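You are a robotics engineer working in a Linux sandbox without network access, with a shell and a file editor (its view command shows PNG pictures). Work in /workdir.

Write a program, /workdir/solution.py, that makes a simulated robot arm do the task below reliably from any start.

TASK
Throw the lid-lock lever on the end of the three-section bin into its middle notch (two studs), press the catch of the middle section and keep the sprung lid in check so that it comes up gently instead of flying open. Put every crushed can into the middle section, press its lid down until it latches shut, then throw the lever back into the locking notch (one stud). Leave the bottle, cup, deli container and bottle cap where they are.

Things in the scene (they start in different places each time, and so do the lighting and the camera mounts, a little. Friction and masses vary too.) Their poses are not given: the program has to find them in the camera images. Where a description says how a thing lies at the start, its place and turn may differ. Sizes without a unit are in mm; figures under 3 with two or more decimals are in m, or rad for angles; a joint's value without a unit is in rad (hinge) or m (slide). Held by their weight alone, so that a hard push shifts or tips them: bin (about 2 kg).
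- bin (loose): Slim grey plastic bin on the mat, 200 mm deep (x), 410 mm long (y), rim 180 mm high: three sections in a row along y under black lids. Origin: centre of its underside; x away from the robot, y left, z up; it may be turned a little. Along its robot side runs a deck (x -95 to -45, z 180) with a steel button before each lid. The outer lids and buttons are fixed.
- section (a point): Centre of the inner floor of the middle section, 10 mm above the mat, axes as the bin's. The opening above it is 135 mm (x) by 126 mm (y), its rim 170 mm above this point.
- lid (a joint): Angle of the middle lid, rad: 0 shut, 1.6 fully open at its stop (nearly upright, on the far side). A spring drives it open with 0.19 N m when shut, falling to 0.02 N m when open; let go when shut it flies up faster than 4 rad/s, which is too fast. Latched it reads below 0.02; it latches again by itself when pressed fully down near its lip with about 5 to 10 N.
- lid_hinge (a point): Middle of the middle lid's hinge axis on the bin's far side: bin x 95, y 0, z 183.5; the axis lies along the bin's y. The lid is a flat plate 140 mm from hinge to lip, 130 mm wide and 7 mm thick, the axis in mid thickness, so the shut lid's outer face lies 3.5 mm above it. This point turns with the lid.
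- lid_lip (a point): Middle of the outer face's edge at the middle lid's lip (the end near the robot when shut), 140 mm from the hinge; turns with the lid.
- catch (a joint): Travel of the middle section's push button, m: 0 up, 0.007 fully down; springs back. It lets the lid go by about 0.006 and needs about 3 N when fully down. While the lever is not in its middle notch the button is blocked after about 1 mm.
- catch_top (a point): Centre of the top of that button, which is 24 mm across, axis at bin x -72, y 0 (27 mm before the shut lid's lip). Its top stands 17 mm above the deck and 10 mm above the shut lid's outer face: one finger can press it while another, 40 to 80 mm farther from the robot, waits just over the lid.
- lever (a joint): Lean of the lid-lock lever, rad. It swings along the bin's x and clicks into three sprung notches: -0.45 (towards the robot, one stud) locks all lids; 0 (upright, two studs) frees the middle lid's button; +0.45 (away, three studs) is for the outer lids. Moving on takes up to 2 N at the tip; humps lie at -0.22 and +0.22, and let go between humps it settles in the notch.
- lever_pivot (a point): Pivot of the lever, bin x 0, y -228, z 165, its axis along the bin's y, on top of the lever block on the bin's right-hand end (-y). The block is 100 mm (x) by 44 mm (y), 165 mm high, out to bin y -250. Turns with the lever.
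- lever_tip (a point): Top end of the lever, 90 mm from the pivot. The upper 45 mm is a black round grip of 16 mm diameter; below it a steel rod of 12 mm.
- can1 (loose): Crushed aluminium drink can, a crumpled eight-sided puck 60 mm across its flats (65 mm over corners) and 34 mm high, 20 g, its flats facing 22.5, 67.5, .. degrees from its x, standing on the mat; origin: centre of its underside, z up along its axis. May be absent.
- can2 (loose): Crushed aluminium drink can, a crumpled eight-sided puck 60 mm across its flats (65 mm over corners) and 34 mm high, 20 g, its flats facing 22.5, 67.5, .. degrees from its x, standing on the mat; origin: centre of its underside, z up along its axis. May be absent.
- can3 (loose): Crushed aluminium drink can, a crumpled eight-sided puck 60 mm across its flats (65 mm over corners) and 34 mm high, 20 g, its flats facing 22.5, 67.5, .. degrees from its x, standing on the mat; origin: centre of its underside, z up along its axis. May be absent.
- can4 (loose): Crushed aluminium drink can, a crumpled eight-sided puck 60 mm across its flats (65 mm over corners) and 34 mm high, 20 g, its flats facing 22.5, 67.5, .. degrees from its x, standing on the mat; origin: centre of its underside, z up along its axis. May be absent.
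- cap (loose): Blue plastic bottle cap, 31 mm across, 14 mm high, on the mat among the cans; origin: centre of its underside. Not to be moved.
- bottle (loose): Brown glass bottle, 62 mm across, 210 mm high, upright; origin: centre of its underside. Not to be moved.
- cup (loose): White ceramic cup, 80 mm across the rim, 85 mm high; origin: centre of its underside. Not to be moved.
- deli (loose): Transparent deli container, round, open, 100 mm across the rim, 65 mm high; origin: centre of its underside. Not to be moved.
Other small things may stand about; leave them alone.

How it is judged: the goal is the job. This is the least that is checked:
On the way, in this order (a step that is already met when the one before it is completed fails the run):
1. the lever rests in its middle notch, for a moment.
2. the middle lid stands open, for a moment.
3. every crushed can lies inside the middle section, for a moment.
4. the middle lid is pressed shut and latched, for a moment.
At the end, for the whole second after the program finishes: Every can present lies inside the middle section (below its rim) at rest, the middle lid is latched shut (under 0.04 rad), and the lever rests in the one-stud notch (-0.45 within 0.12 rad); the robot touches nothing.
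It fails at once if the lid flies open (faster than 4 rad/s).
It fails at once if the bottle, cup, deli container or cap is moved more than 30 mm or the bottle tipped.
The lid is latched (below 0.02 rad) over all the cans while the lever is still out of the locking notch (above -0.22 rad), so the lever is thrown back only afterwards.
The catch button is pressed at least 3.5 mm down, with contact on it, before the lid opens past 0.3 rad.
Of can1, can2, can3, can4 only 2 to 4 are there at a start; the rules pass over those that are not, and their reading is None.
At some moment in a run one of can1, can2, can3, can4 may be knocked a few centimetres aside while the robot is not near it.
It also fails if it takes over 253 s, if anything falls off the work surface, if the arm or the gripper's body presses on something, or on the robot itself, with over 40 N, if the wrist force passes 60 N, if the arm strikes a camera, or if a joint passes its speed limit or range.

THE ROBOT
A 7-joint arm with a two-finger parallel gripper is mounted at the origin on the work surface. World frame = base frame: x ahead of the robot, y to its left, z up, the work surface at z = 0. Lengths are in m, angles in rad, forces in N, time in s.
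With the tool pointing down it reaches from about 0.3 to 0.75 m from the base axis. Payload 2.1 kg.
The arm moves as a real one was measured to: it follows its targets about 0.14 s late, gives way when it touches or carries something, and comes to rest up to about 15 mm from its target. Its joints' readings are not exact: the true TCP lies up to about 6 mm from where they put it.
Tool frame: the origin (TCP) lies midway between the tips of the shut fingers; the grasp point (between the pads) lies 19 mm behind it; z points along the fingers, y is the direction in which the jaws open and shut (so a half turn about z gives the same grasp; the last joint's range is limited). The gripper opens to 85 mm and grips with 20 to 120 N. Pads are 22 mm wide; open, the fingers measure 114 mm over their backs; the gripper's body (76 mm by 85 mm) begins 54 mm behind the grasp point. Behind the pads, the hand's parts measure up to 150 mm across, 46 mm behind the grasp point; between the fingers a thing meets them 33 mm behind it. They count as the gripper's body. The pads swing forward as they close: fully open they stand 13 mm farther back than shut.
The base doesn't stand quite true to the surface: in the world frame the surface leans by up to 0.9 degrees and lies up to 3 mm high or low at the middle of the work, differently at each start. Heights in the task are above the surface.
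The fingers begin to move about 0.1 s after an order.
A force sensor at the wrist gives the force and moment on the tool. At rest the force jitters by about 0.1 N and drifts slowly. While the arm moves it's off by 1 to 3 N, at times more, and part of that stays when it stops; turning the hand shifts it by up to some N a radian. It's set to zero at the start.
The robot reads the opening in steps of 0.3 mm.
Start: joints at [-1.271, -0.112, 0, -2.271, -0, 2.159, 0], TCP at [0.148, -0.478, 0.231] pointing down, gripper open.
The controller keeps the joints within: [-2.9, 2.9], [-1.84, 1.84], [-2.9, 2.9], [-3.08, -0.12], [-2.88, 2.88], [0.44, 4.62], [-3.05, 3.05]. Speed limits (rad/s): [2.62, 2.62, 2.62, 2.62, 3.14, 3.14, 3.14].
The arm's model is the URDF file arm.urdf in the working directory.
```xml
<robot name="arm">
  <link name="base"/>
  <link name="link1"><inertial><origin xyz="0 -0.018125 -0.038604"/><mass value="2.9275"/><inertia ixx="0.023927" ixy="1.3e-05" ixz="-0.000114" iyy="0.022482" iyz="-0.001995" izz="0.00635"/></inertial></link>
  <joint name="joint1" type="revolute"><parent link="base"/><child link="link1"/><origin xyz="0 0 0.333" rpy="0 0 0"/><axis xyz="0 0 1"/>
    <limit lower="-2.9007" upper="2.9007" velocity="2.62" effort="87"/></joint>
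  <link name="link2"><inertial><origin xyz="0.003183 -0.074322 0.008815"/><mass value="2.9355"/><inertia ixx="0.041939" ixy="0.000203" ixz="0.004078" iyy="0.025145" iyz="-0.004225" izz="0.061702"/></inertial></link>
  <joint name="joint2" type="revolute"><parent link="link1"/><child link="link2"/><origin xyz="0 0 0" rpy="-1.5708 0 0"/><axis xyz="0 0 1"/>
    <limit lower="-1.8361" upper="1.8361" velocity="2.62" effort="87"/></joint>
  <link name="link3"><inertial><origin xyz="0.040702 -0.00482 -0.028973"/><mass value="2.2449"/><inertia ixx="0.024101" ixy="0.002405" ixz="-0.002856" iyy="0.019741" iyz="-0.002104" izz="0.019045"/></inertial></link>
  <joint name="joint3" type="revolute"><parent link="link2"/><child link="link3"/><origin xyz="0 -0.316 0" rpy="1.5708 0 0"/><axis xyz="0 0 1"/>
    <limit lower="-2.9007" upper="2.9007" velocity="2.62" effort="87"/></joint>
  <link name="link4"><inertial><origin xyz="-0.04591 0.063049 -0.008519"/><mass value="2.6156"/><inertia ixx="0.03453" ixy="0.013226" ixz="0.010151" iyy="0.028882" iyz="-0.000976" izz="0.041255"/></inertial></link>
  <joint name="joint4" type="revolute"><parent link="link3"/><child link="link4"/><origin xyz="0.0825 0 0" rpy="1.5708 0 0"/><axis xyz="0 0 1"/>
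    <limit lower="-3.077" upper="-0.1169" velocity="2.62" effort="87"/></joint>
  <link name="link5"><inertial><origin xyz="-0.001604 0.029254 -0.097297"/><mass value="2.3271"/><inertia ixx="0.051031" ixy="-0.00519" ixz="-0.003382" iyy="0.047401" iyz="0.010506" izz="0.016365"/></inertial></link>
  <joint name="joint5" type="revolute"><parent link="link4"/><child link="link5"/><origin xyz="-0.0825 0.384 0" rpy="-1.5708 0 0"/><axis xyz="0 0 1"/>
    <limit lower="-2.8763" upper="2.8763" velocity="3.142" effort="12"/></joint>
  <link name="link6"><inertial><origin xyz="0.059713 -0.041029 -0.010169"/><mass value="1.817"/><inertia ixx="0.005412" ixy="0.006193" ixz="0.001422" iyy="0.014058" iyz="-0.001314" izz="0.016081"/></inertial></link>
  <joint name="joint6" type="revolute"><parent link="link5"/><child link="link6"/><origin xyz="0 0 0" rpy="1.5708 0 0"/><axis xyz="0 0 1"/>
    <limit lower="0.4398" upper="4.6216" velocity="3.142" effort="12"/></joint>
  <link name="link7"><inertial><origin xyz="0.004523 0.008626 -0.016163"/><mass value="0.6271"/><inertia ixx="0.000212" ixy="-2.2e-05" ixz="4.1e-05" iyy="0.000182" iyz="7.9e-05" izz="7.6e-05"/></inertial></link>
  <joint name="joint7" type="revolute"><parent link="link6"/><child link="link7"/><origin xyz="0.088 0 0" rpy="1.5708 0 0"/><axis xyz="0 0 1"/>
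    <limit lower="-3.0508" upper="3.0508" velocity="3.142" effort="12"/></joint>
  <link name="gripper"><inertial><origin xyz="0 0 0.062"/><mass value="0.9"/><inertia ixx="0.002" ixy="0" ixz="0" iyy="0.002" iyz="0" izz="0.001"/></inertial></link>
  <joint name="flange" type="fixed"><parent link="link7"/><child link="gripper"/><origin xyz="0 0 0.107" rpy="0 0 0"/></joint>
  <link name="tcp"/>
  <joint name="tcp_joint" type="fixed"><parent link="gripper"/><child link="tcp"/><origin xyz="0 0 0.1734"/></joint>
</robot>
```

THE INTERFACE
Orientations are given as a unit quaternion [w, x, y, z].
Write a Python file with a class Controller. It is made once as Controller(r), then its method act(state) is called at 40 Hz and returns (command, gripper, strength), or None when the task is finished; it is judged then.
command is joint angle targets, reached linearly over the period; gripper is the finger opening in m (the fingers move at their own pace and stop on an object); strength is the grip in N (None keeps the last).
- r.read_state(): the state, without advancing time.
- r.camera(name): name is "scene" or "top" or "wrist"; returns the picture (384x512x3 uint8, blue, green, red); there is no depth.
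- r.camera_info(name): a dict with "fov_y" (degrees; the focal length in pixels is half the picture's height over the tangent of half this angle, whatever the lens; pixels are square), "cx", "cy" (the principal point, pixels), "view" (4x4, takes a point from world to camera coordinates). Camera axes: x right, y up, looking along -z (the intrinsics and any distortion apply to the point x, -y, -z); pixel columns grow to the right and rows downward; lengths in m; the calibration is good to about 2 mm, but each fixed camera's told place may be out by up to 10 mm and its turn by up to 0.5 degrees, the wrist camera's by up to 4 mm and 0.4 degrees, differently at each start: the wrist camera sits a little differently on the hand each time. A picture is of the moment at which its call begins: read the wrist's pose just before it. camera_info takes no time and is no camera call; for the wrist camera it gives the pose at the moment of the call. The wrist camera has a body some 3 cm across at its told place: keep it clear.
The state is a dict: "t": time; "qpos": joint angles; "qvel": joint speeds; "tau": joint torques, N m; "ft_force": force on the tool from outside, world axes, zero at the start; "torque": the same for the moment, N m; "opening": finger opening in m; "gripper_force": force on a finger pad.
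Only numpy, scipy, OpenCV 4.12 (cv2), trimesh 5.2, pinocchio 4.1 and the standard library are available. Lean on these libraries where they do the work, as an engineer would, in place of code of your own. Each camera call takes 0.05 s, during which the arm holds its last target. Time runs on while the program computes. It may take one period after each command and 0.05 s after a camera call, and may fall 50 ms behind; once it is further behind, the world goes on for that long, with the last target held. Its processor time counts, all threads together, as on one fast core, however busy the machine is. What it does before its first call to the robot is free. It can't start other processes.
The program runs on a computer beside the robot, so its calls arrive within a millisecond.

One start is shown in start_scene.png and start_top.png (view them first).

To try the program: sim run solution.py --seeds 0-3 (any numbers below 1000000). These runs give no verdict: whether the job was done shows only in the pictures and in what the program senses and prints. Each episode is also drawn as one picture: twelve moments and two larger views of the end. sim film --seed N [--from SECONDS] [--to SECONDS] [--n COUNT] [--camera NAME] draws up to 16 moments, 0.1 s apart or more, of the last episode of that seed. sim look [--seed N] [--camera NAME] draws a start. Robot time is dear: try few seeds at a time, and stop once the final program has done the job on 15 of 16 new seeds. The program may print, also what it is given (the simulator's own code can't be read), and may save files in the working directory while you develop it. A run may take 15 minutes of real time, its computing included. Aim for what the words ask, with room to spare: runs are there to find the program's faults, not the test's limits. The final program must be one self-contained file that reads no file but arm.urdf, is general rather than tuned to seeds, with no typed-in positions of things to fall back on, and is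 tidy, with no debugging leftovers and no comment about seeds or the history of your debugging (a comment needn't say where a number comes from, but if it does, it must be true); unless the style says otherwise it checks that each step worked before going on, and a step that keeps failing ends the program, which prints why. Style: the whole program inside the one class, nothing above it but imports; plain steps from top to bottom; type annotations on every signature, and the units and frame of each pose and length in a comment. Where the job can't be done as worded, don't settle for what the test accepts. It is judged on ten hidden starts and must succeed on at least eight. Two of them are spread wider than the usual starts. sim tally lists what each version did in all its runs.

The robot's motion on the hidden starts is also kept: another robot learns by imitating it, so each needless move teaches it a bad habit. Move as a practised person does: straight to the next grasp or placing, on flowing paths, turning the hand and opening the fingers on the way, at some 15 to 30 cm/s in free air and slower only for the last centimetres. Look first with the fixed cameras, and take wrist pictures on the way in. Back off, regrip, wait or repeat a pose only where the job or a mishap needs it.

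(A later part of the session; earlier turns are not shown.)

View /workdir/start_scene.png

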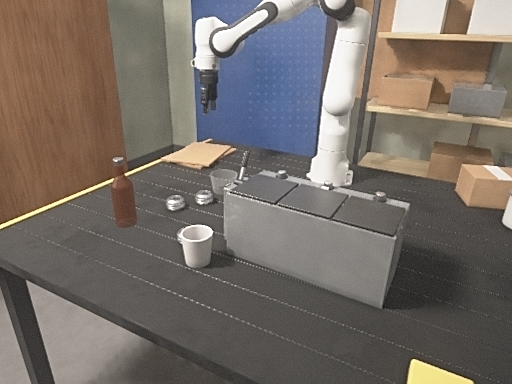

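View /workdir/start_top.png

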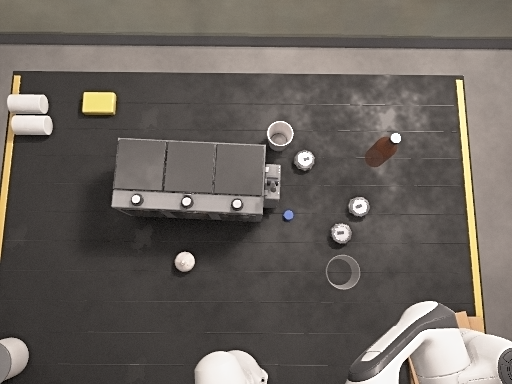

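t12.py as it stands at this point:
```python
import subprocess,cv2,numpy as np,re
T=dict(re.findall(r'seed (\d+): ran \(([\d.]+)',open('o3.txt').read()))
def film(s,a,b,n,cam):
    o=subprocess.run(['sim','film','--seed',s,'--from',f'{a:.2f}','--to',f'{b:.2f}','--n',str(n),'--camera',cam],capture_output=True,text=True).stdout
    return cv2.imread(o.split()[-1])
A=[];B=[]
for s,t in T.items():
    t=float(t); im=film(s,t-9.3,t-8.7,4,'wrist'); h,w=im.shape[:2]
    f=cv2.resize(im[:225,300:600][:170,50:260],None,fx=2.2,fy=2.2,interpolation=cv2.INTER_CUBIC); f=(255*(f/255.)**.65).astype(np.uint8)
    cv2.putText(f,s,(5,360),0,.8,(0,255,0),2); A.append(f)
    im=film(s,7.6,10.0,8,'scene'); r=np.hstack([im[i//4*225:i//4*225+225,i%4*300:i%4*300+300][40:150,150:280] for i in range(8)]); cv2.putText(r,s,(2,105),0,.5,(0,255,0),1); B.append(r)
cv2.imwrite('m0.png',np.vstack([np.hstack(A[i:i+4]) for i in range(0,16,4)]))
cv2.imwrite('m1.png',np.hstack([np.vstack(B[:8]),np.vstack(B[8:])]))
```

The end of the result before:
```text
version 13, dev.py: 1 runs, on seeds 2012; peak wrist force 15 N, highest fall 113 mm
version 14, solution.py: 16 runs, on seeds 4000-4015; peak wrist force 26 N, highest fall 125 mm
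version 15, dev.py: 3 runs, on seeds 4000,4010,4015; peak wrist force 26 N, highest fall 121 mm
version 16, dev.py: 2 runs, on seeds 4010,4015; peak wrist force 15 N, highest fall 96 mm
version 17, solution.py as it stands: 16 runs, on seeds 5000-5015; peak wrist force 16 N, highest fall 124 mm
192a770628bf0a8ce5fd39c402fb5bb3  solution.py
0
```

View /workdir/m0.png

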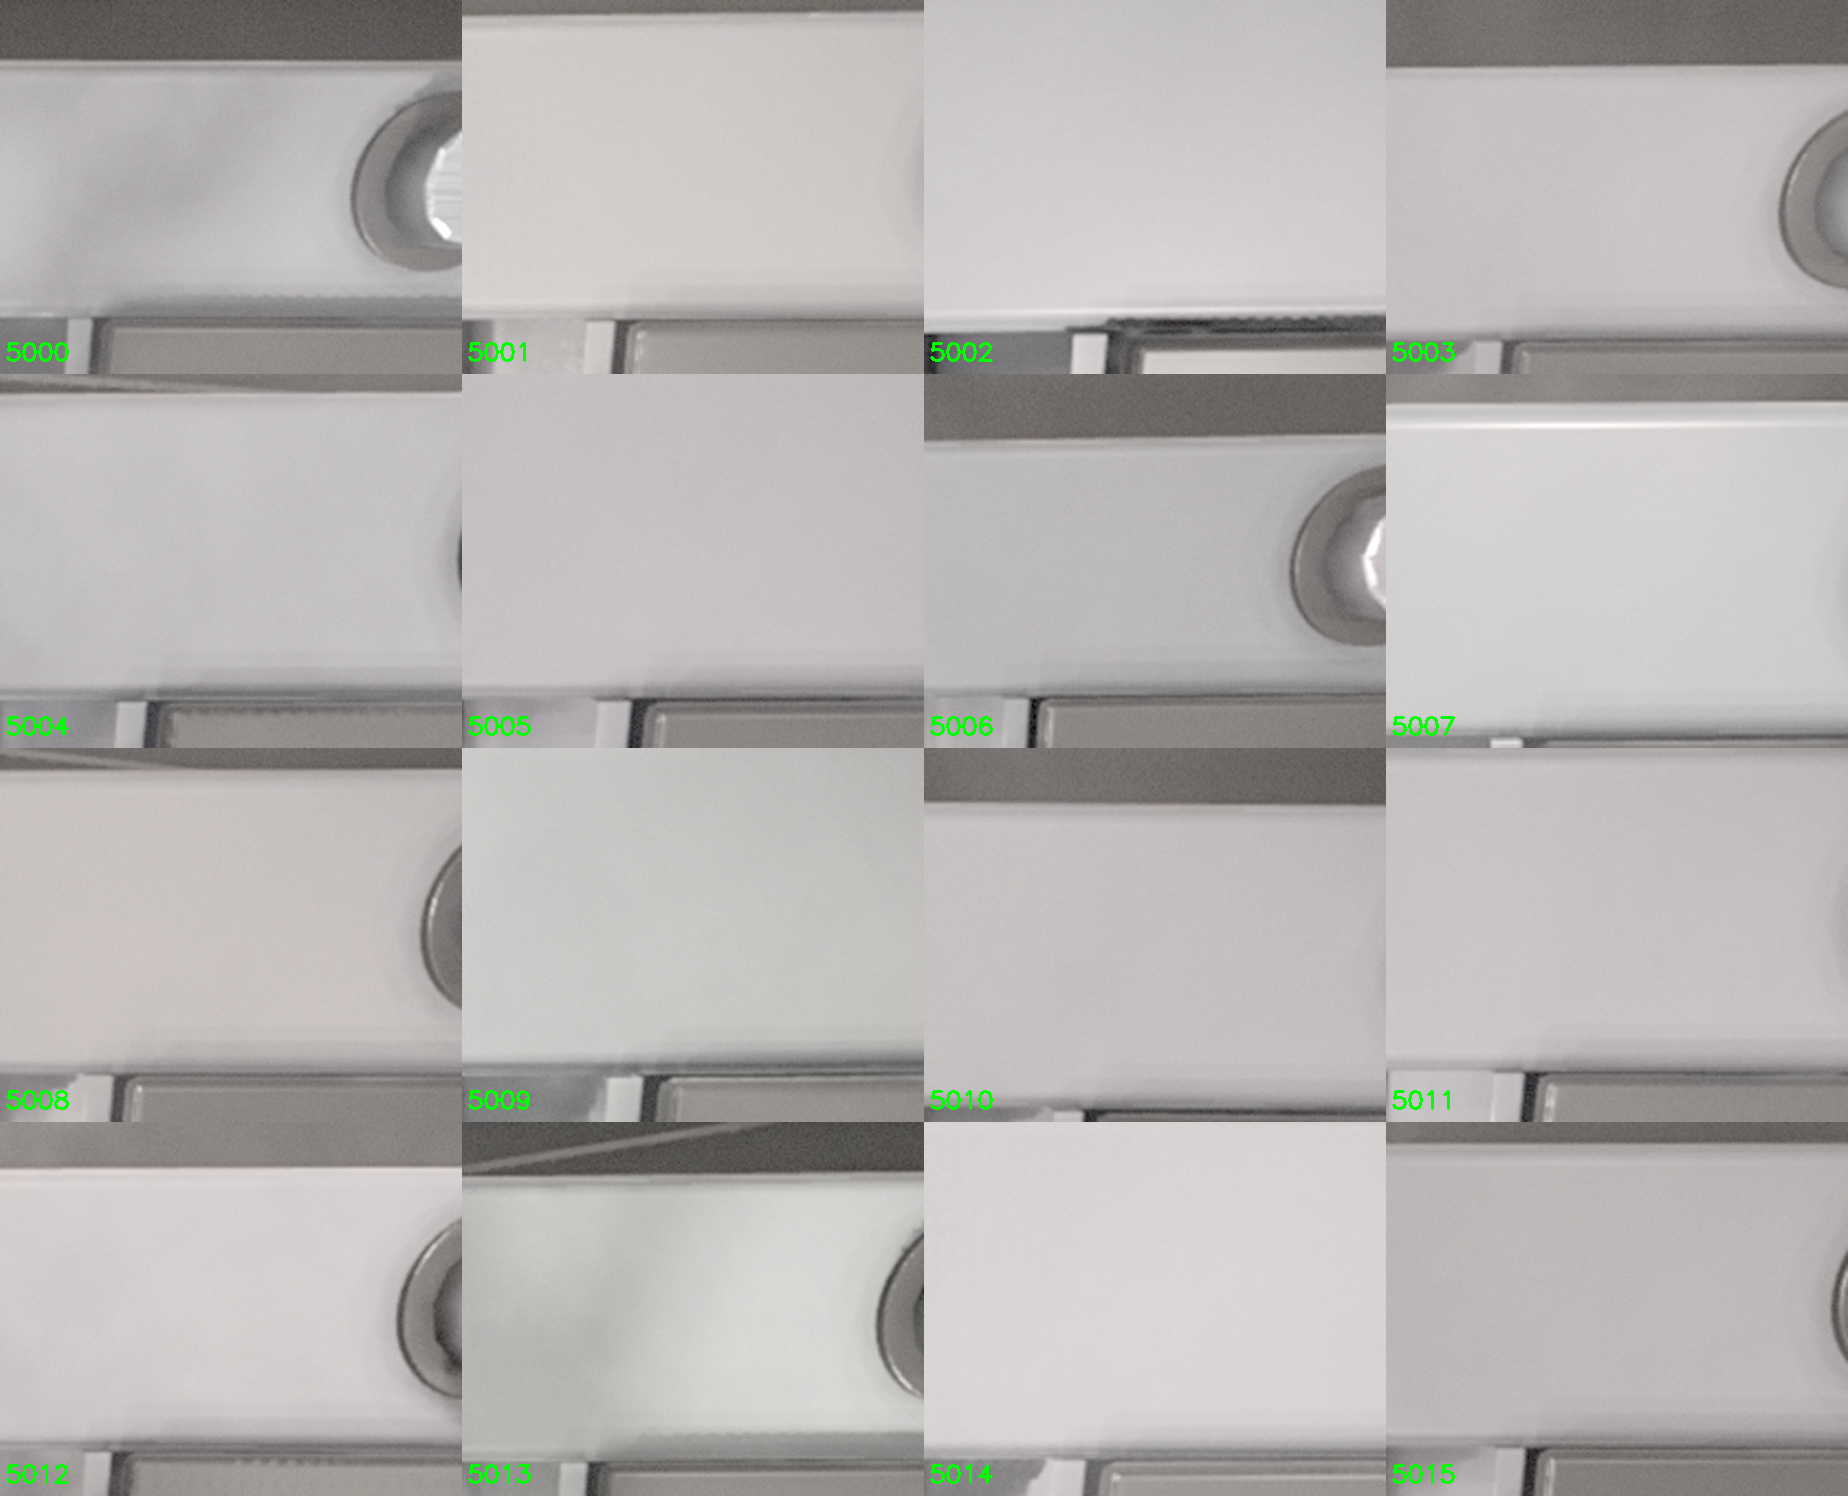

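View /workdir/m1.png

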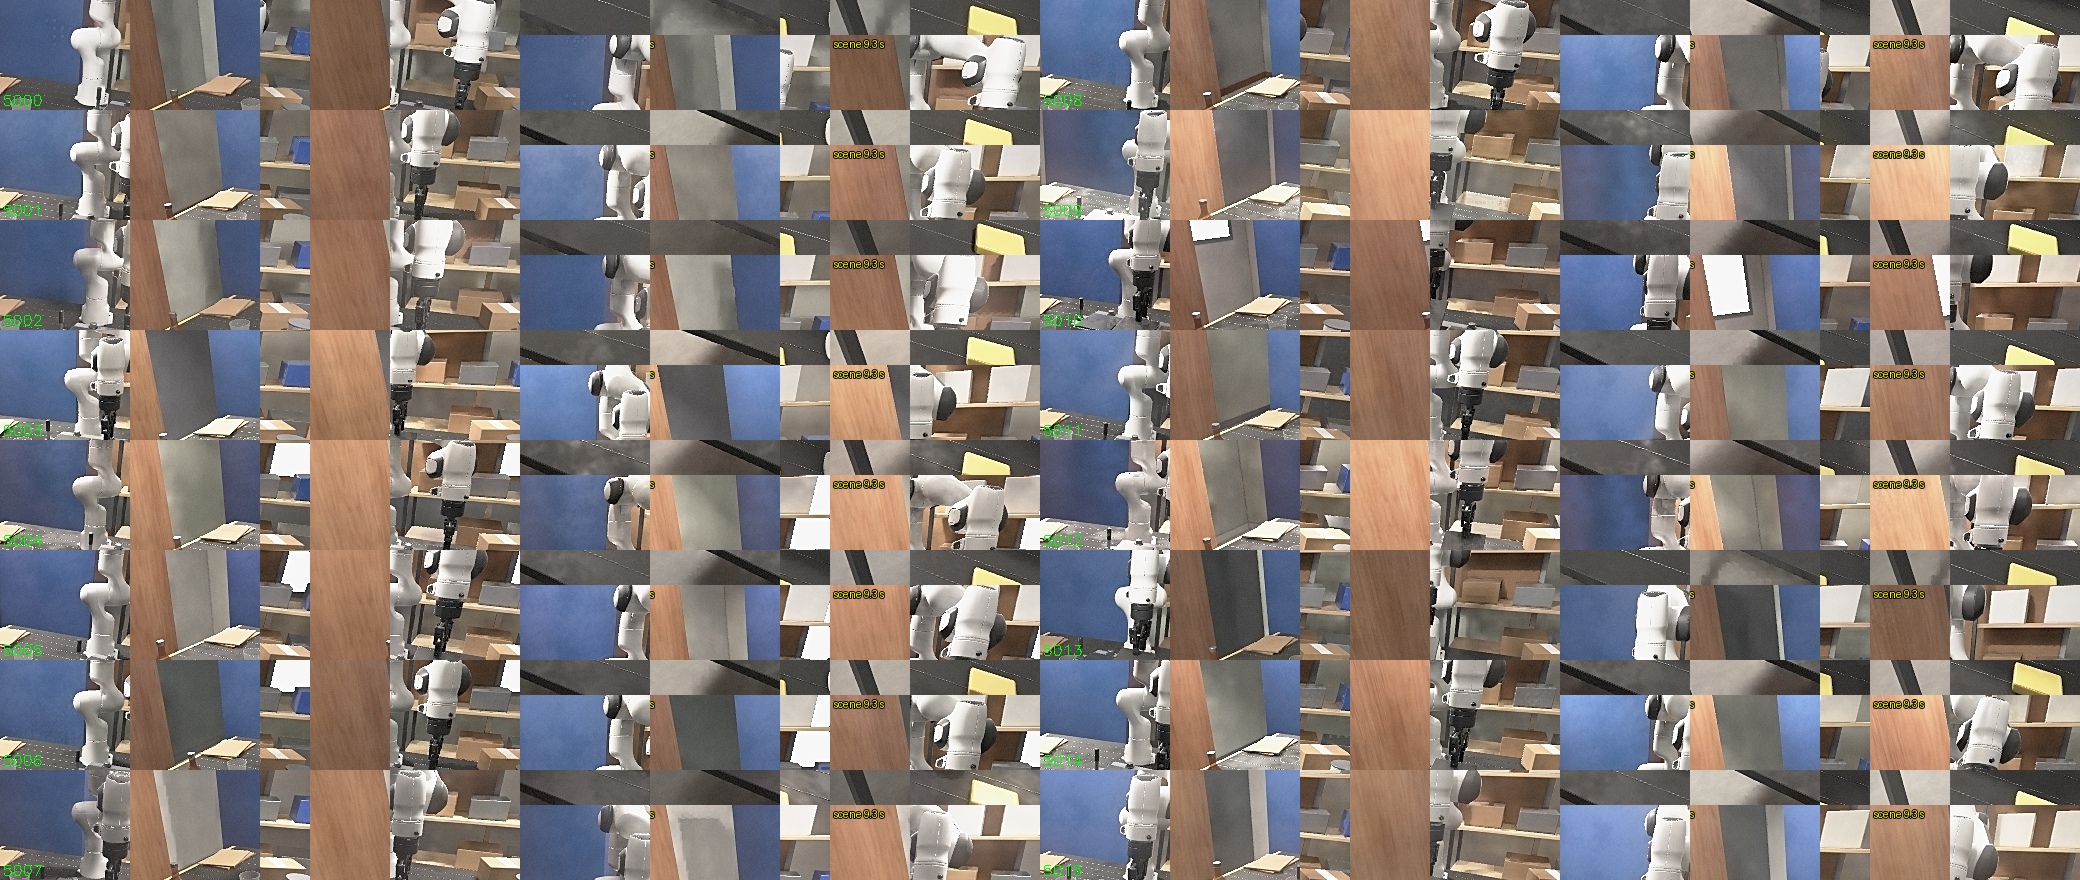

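```bash
cd /workdir; python3 - <<'E'
s=open('t12.py').read()
s=s.replace("im[:225,300:600][:170,50:260],None,fx=2.2,fy=2.2","im[:h//2,w//2:][130:370,130:460],None,fx=1.45,fy=1.45").replace("(5,360)","(5,335)")
s=s.replace("im[i//4*225:i//4*225+225,i%4*300:i%4*300+300][40:150,150:280]","im[i//3*300:i//3*300+300,i%3*400:i%3*400+400][85:195,215:345]")
open('t12.py','w').write(s)
E
python3 t12.py
```

View /workdir/m0.png

View /workdir/m1.png

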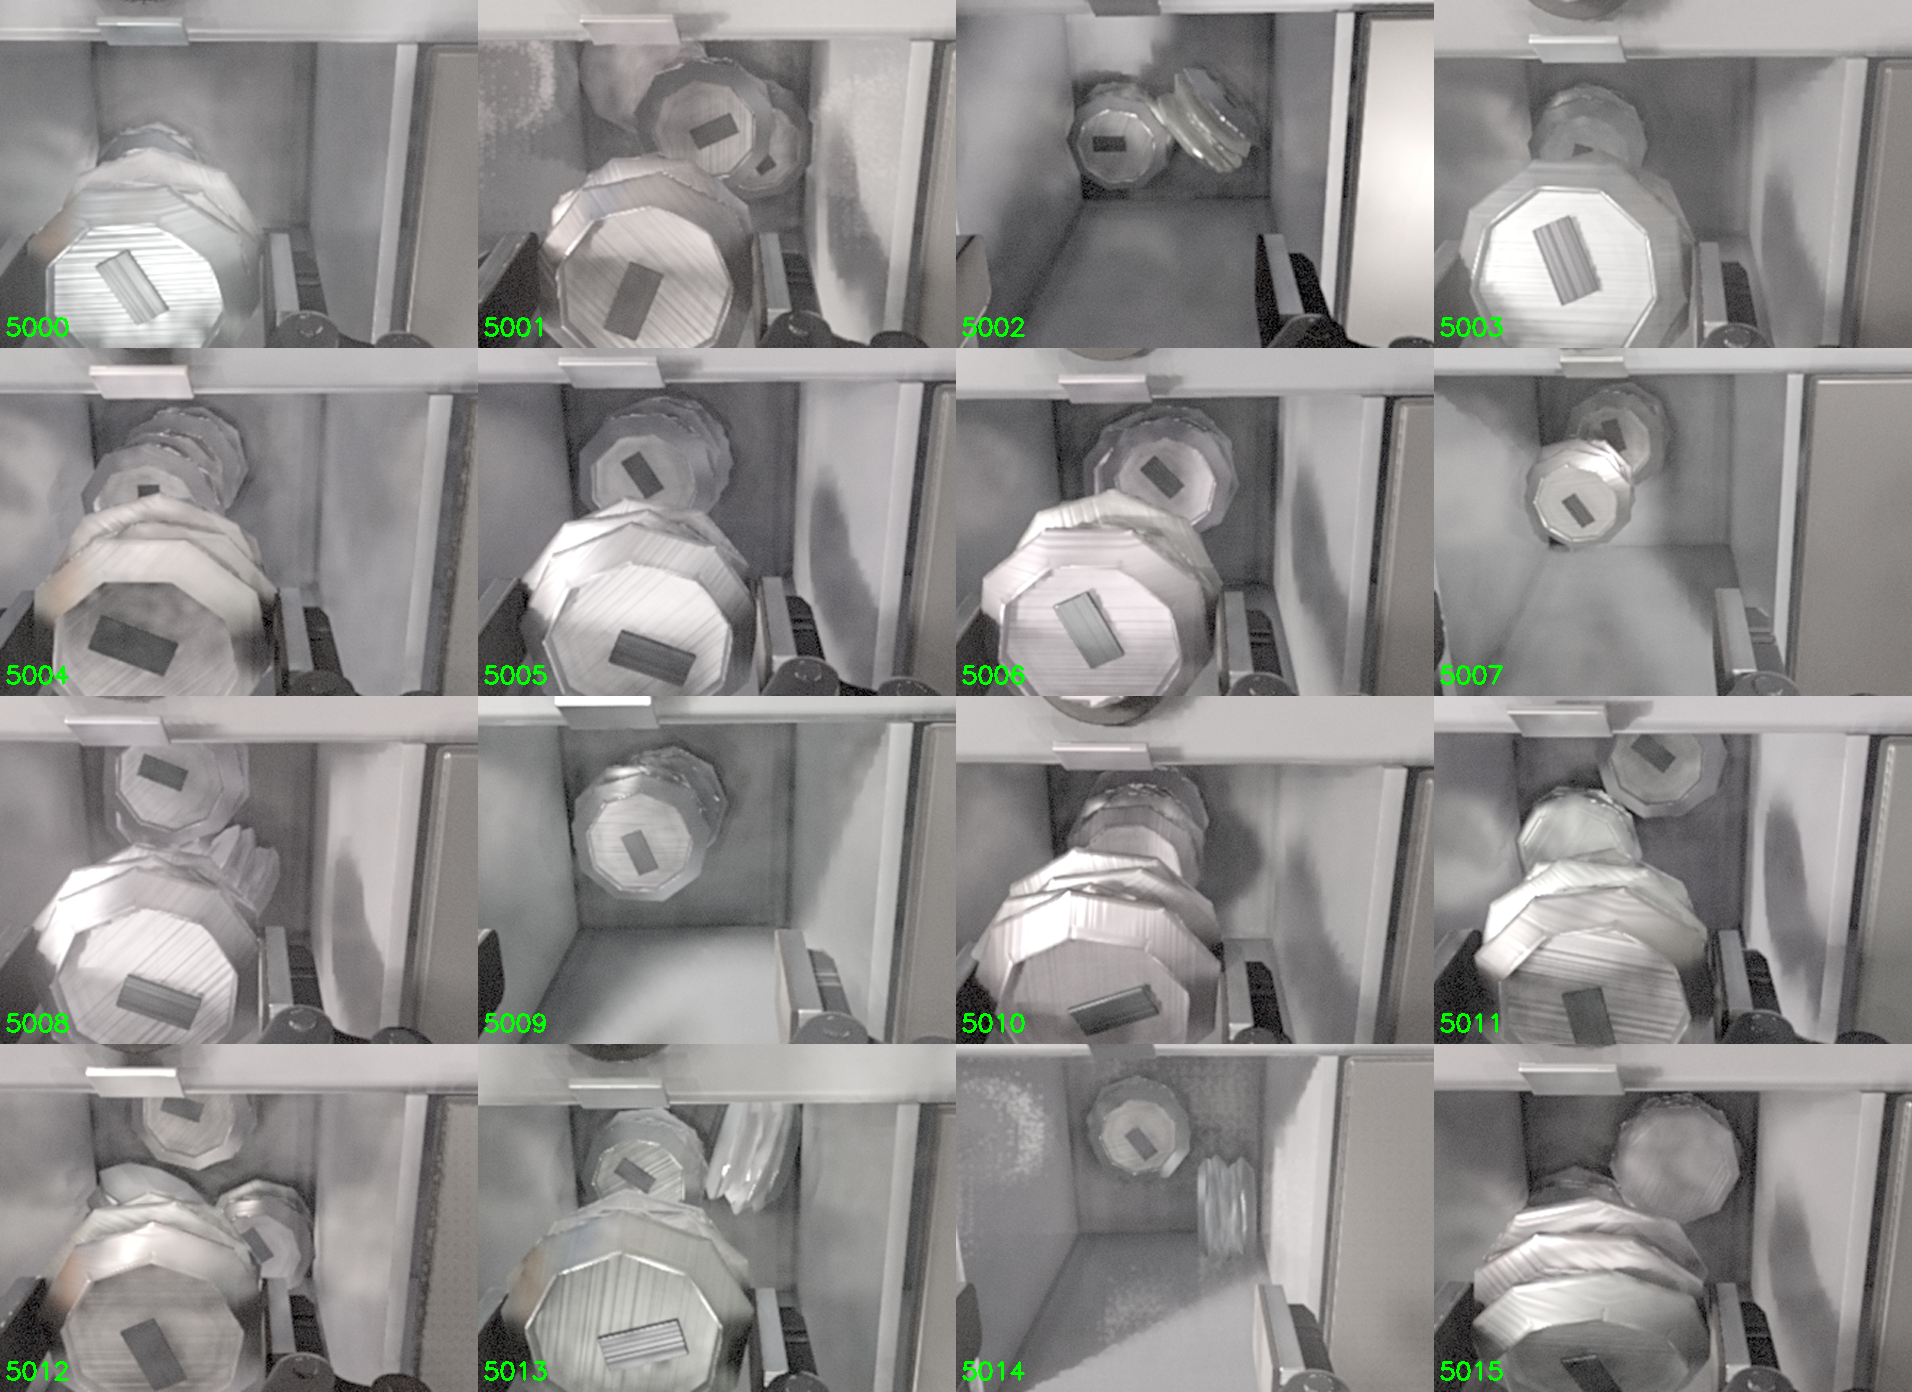

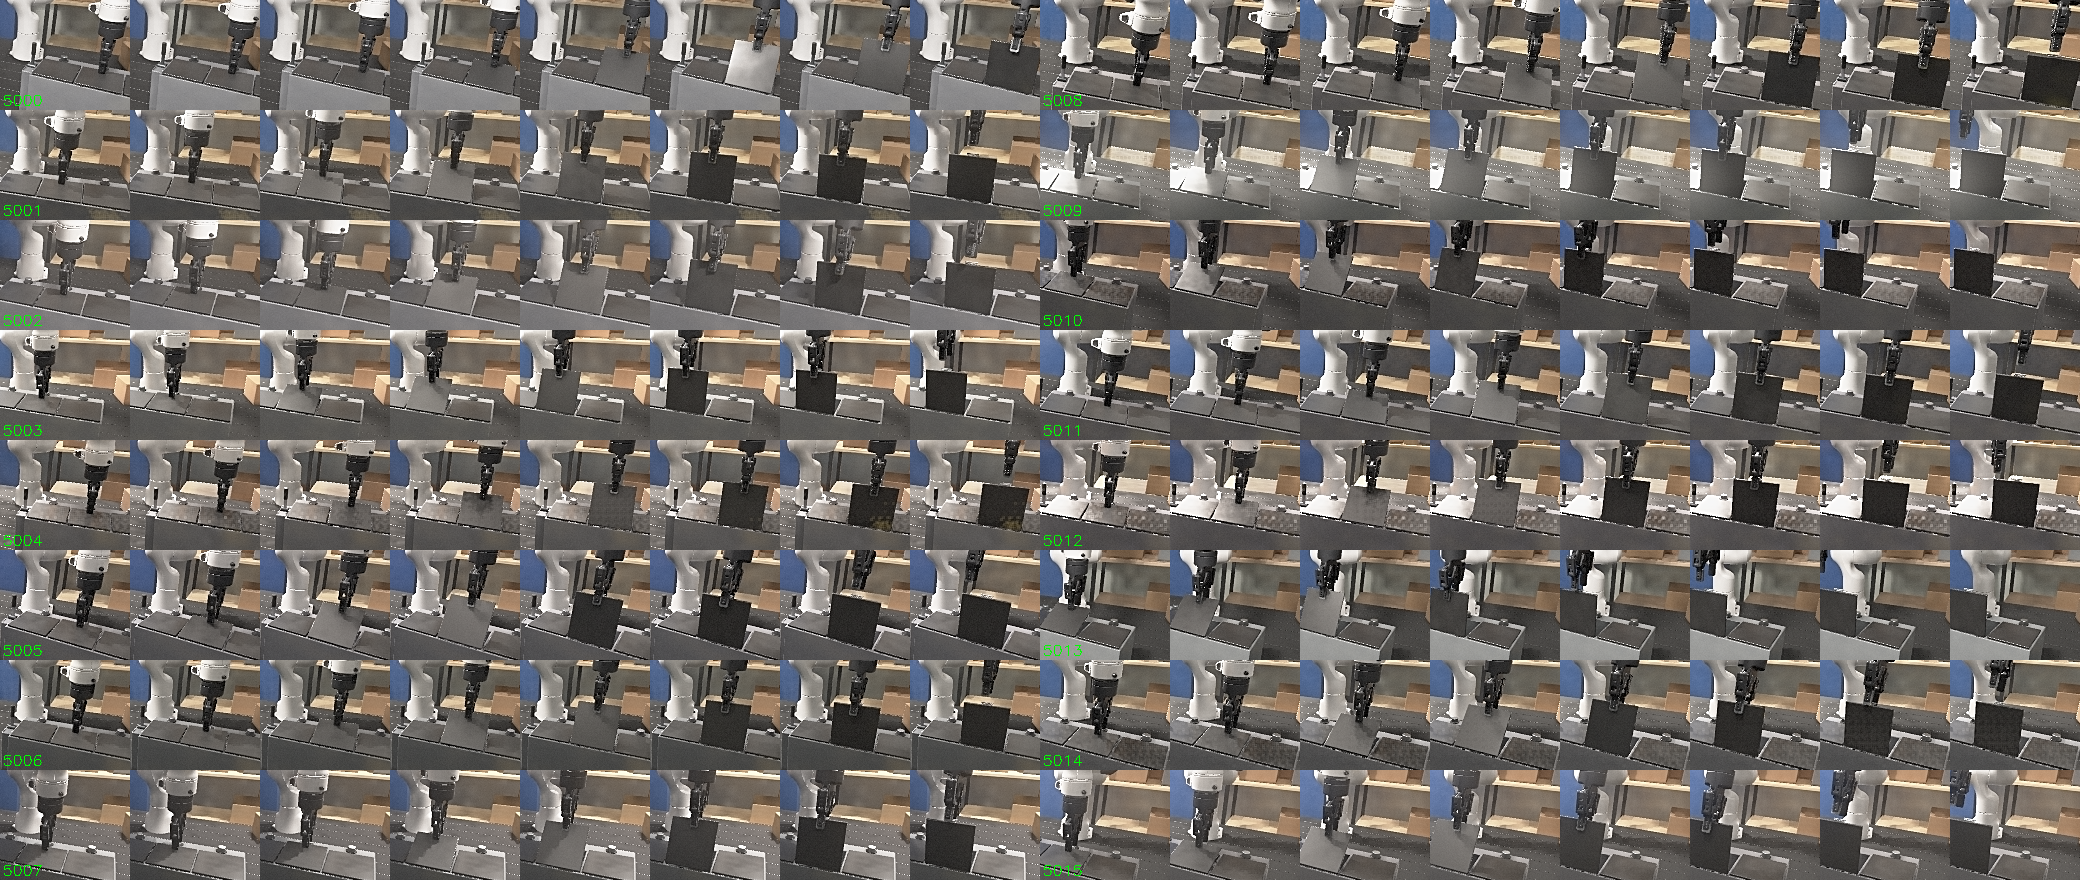

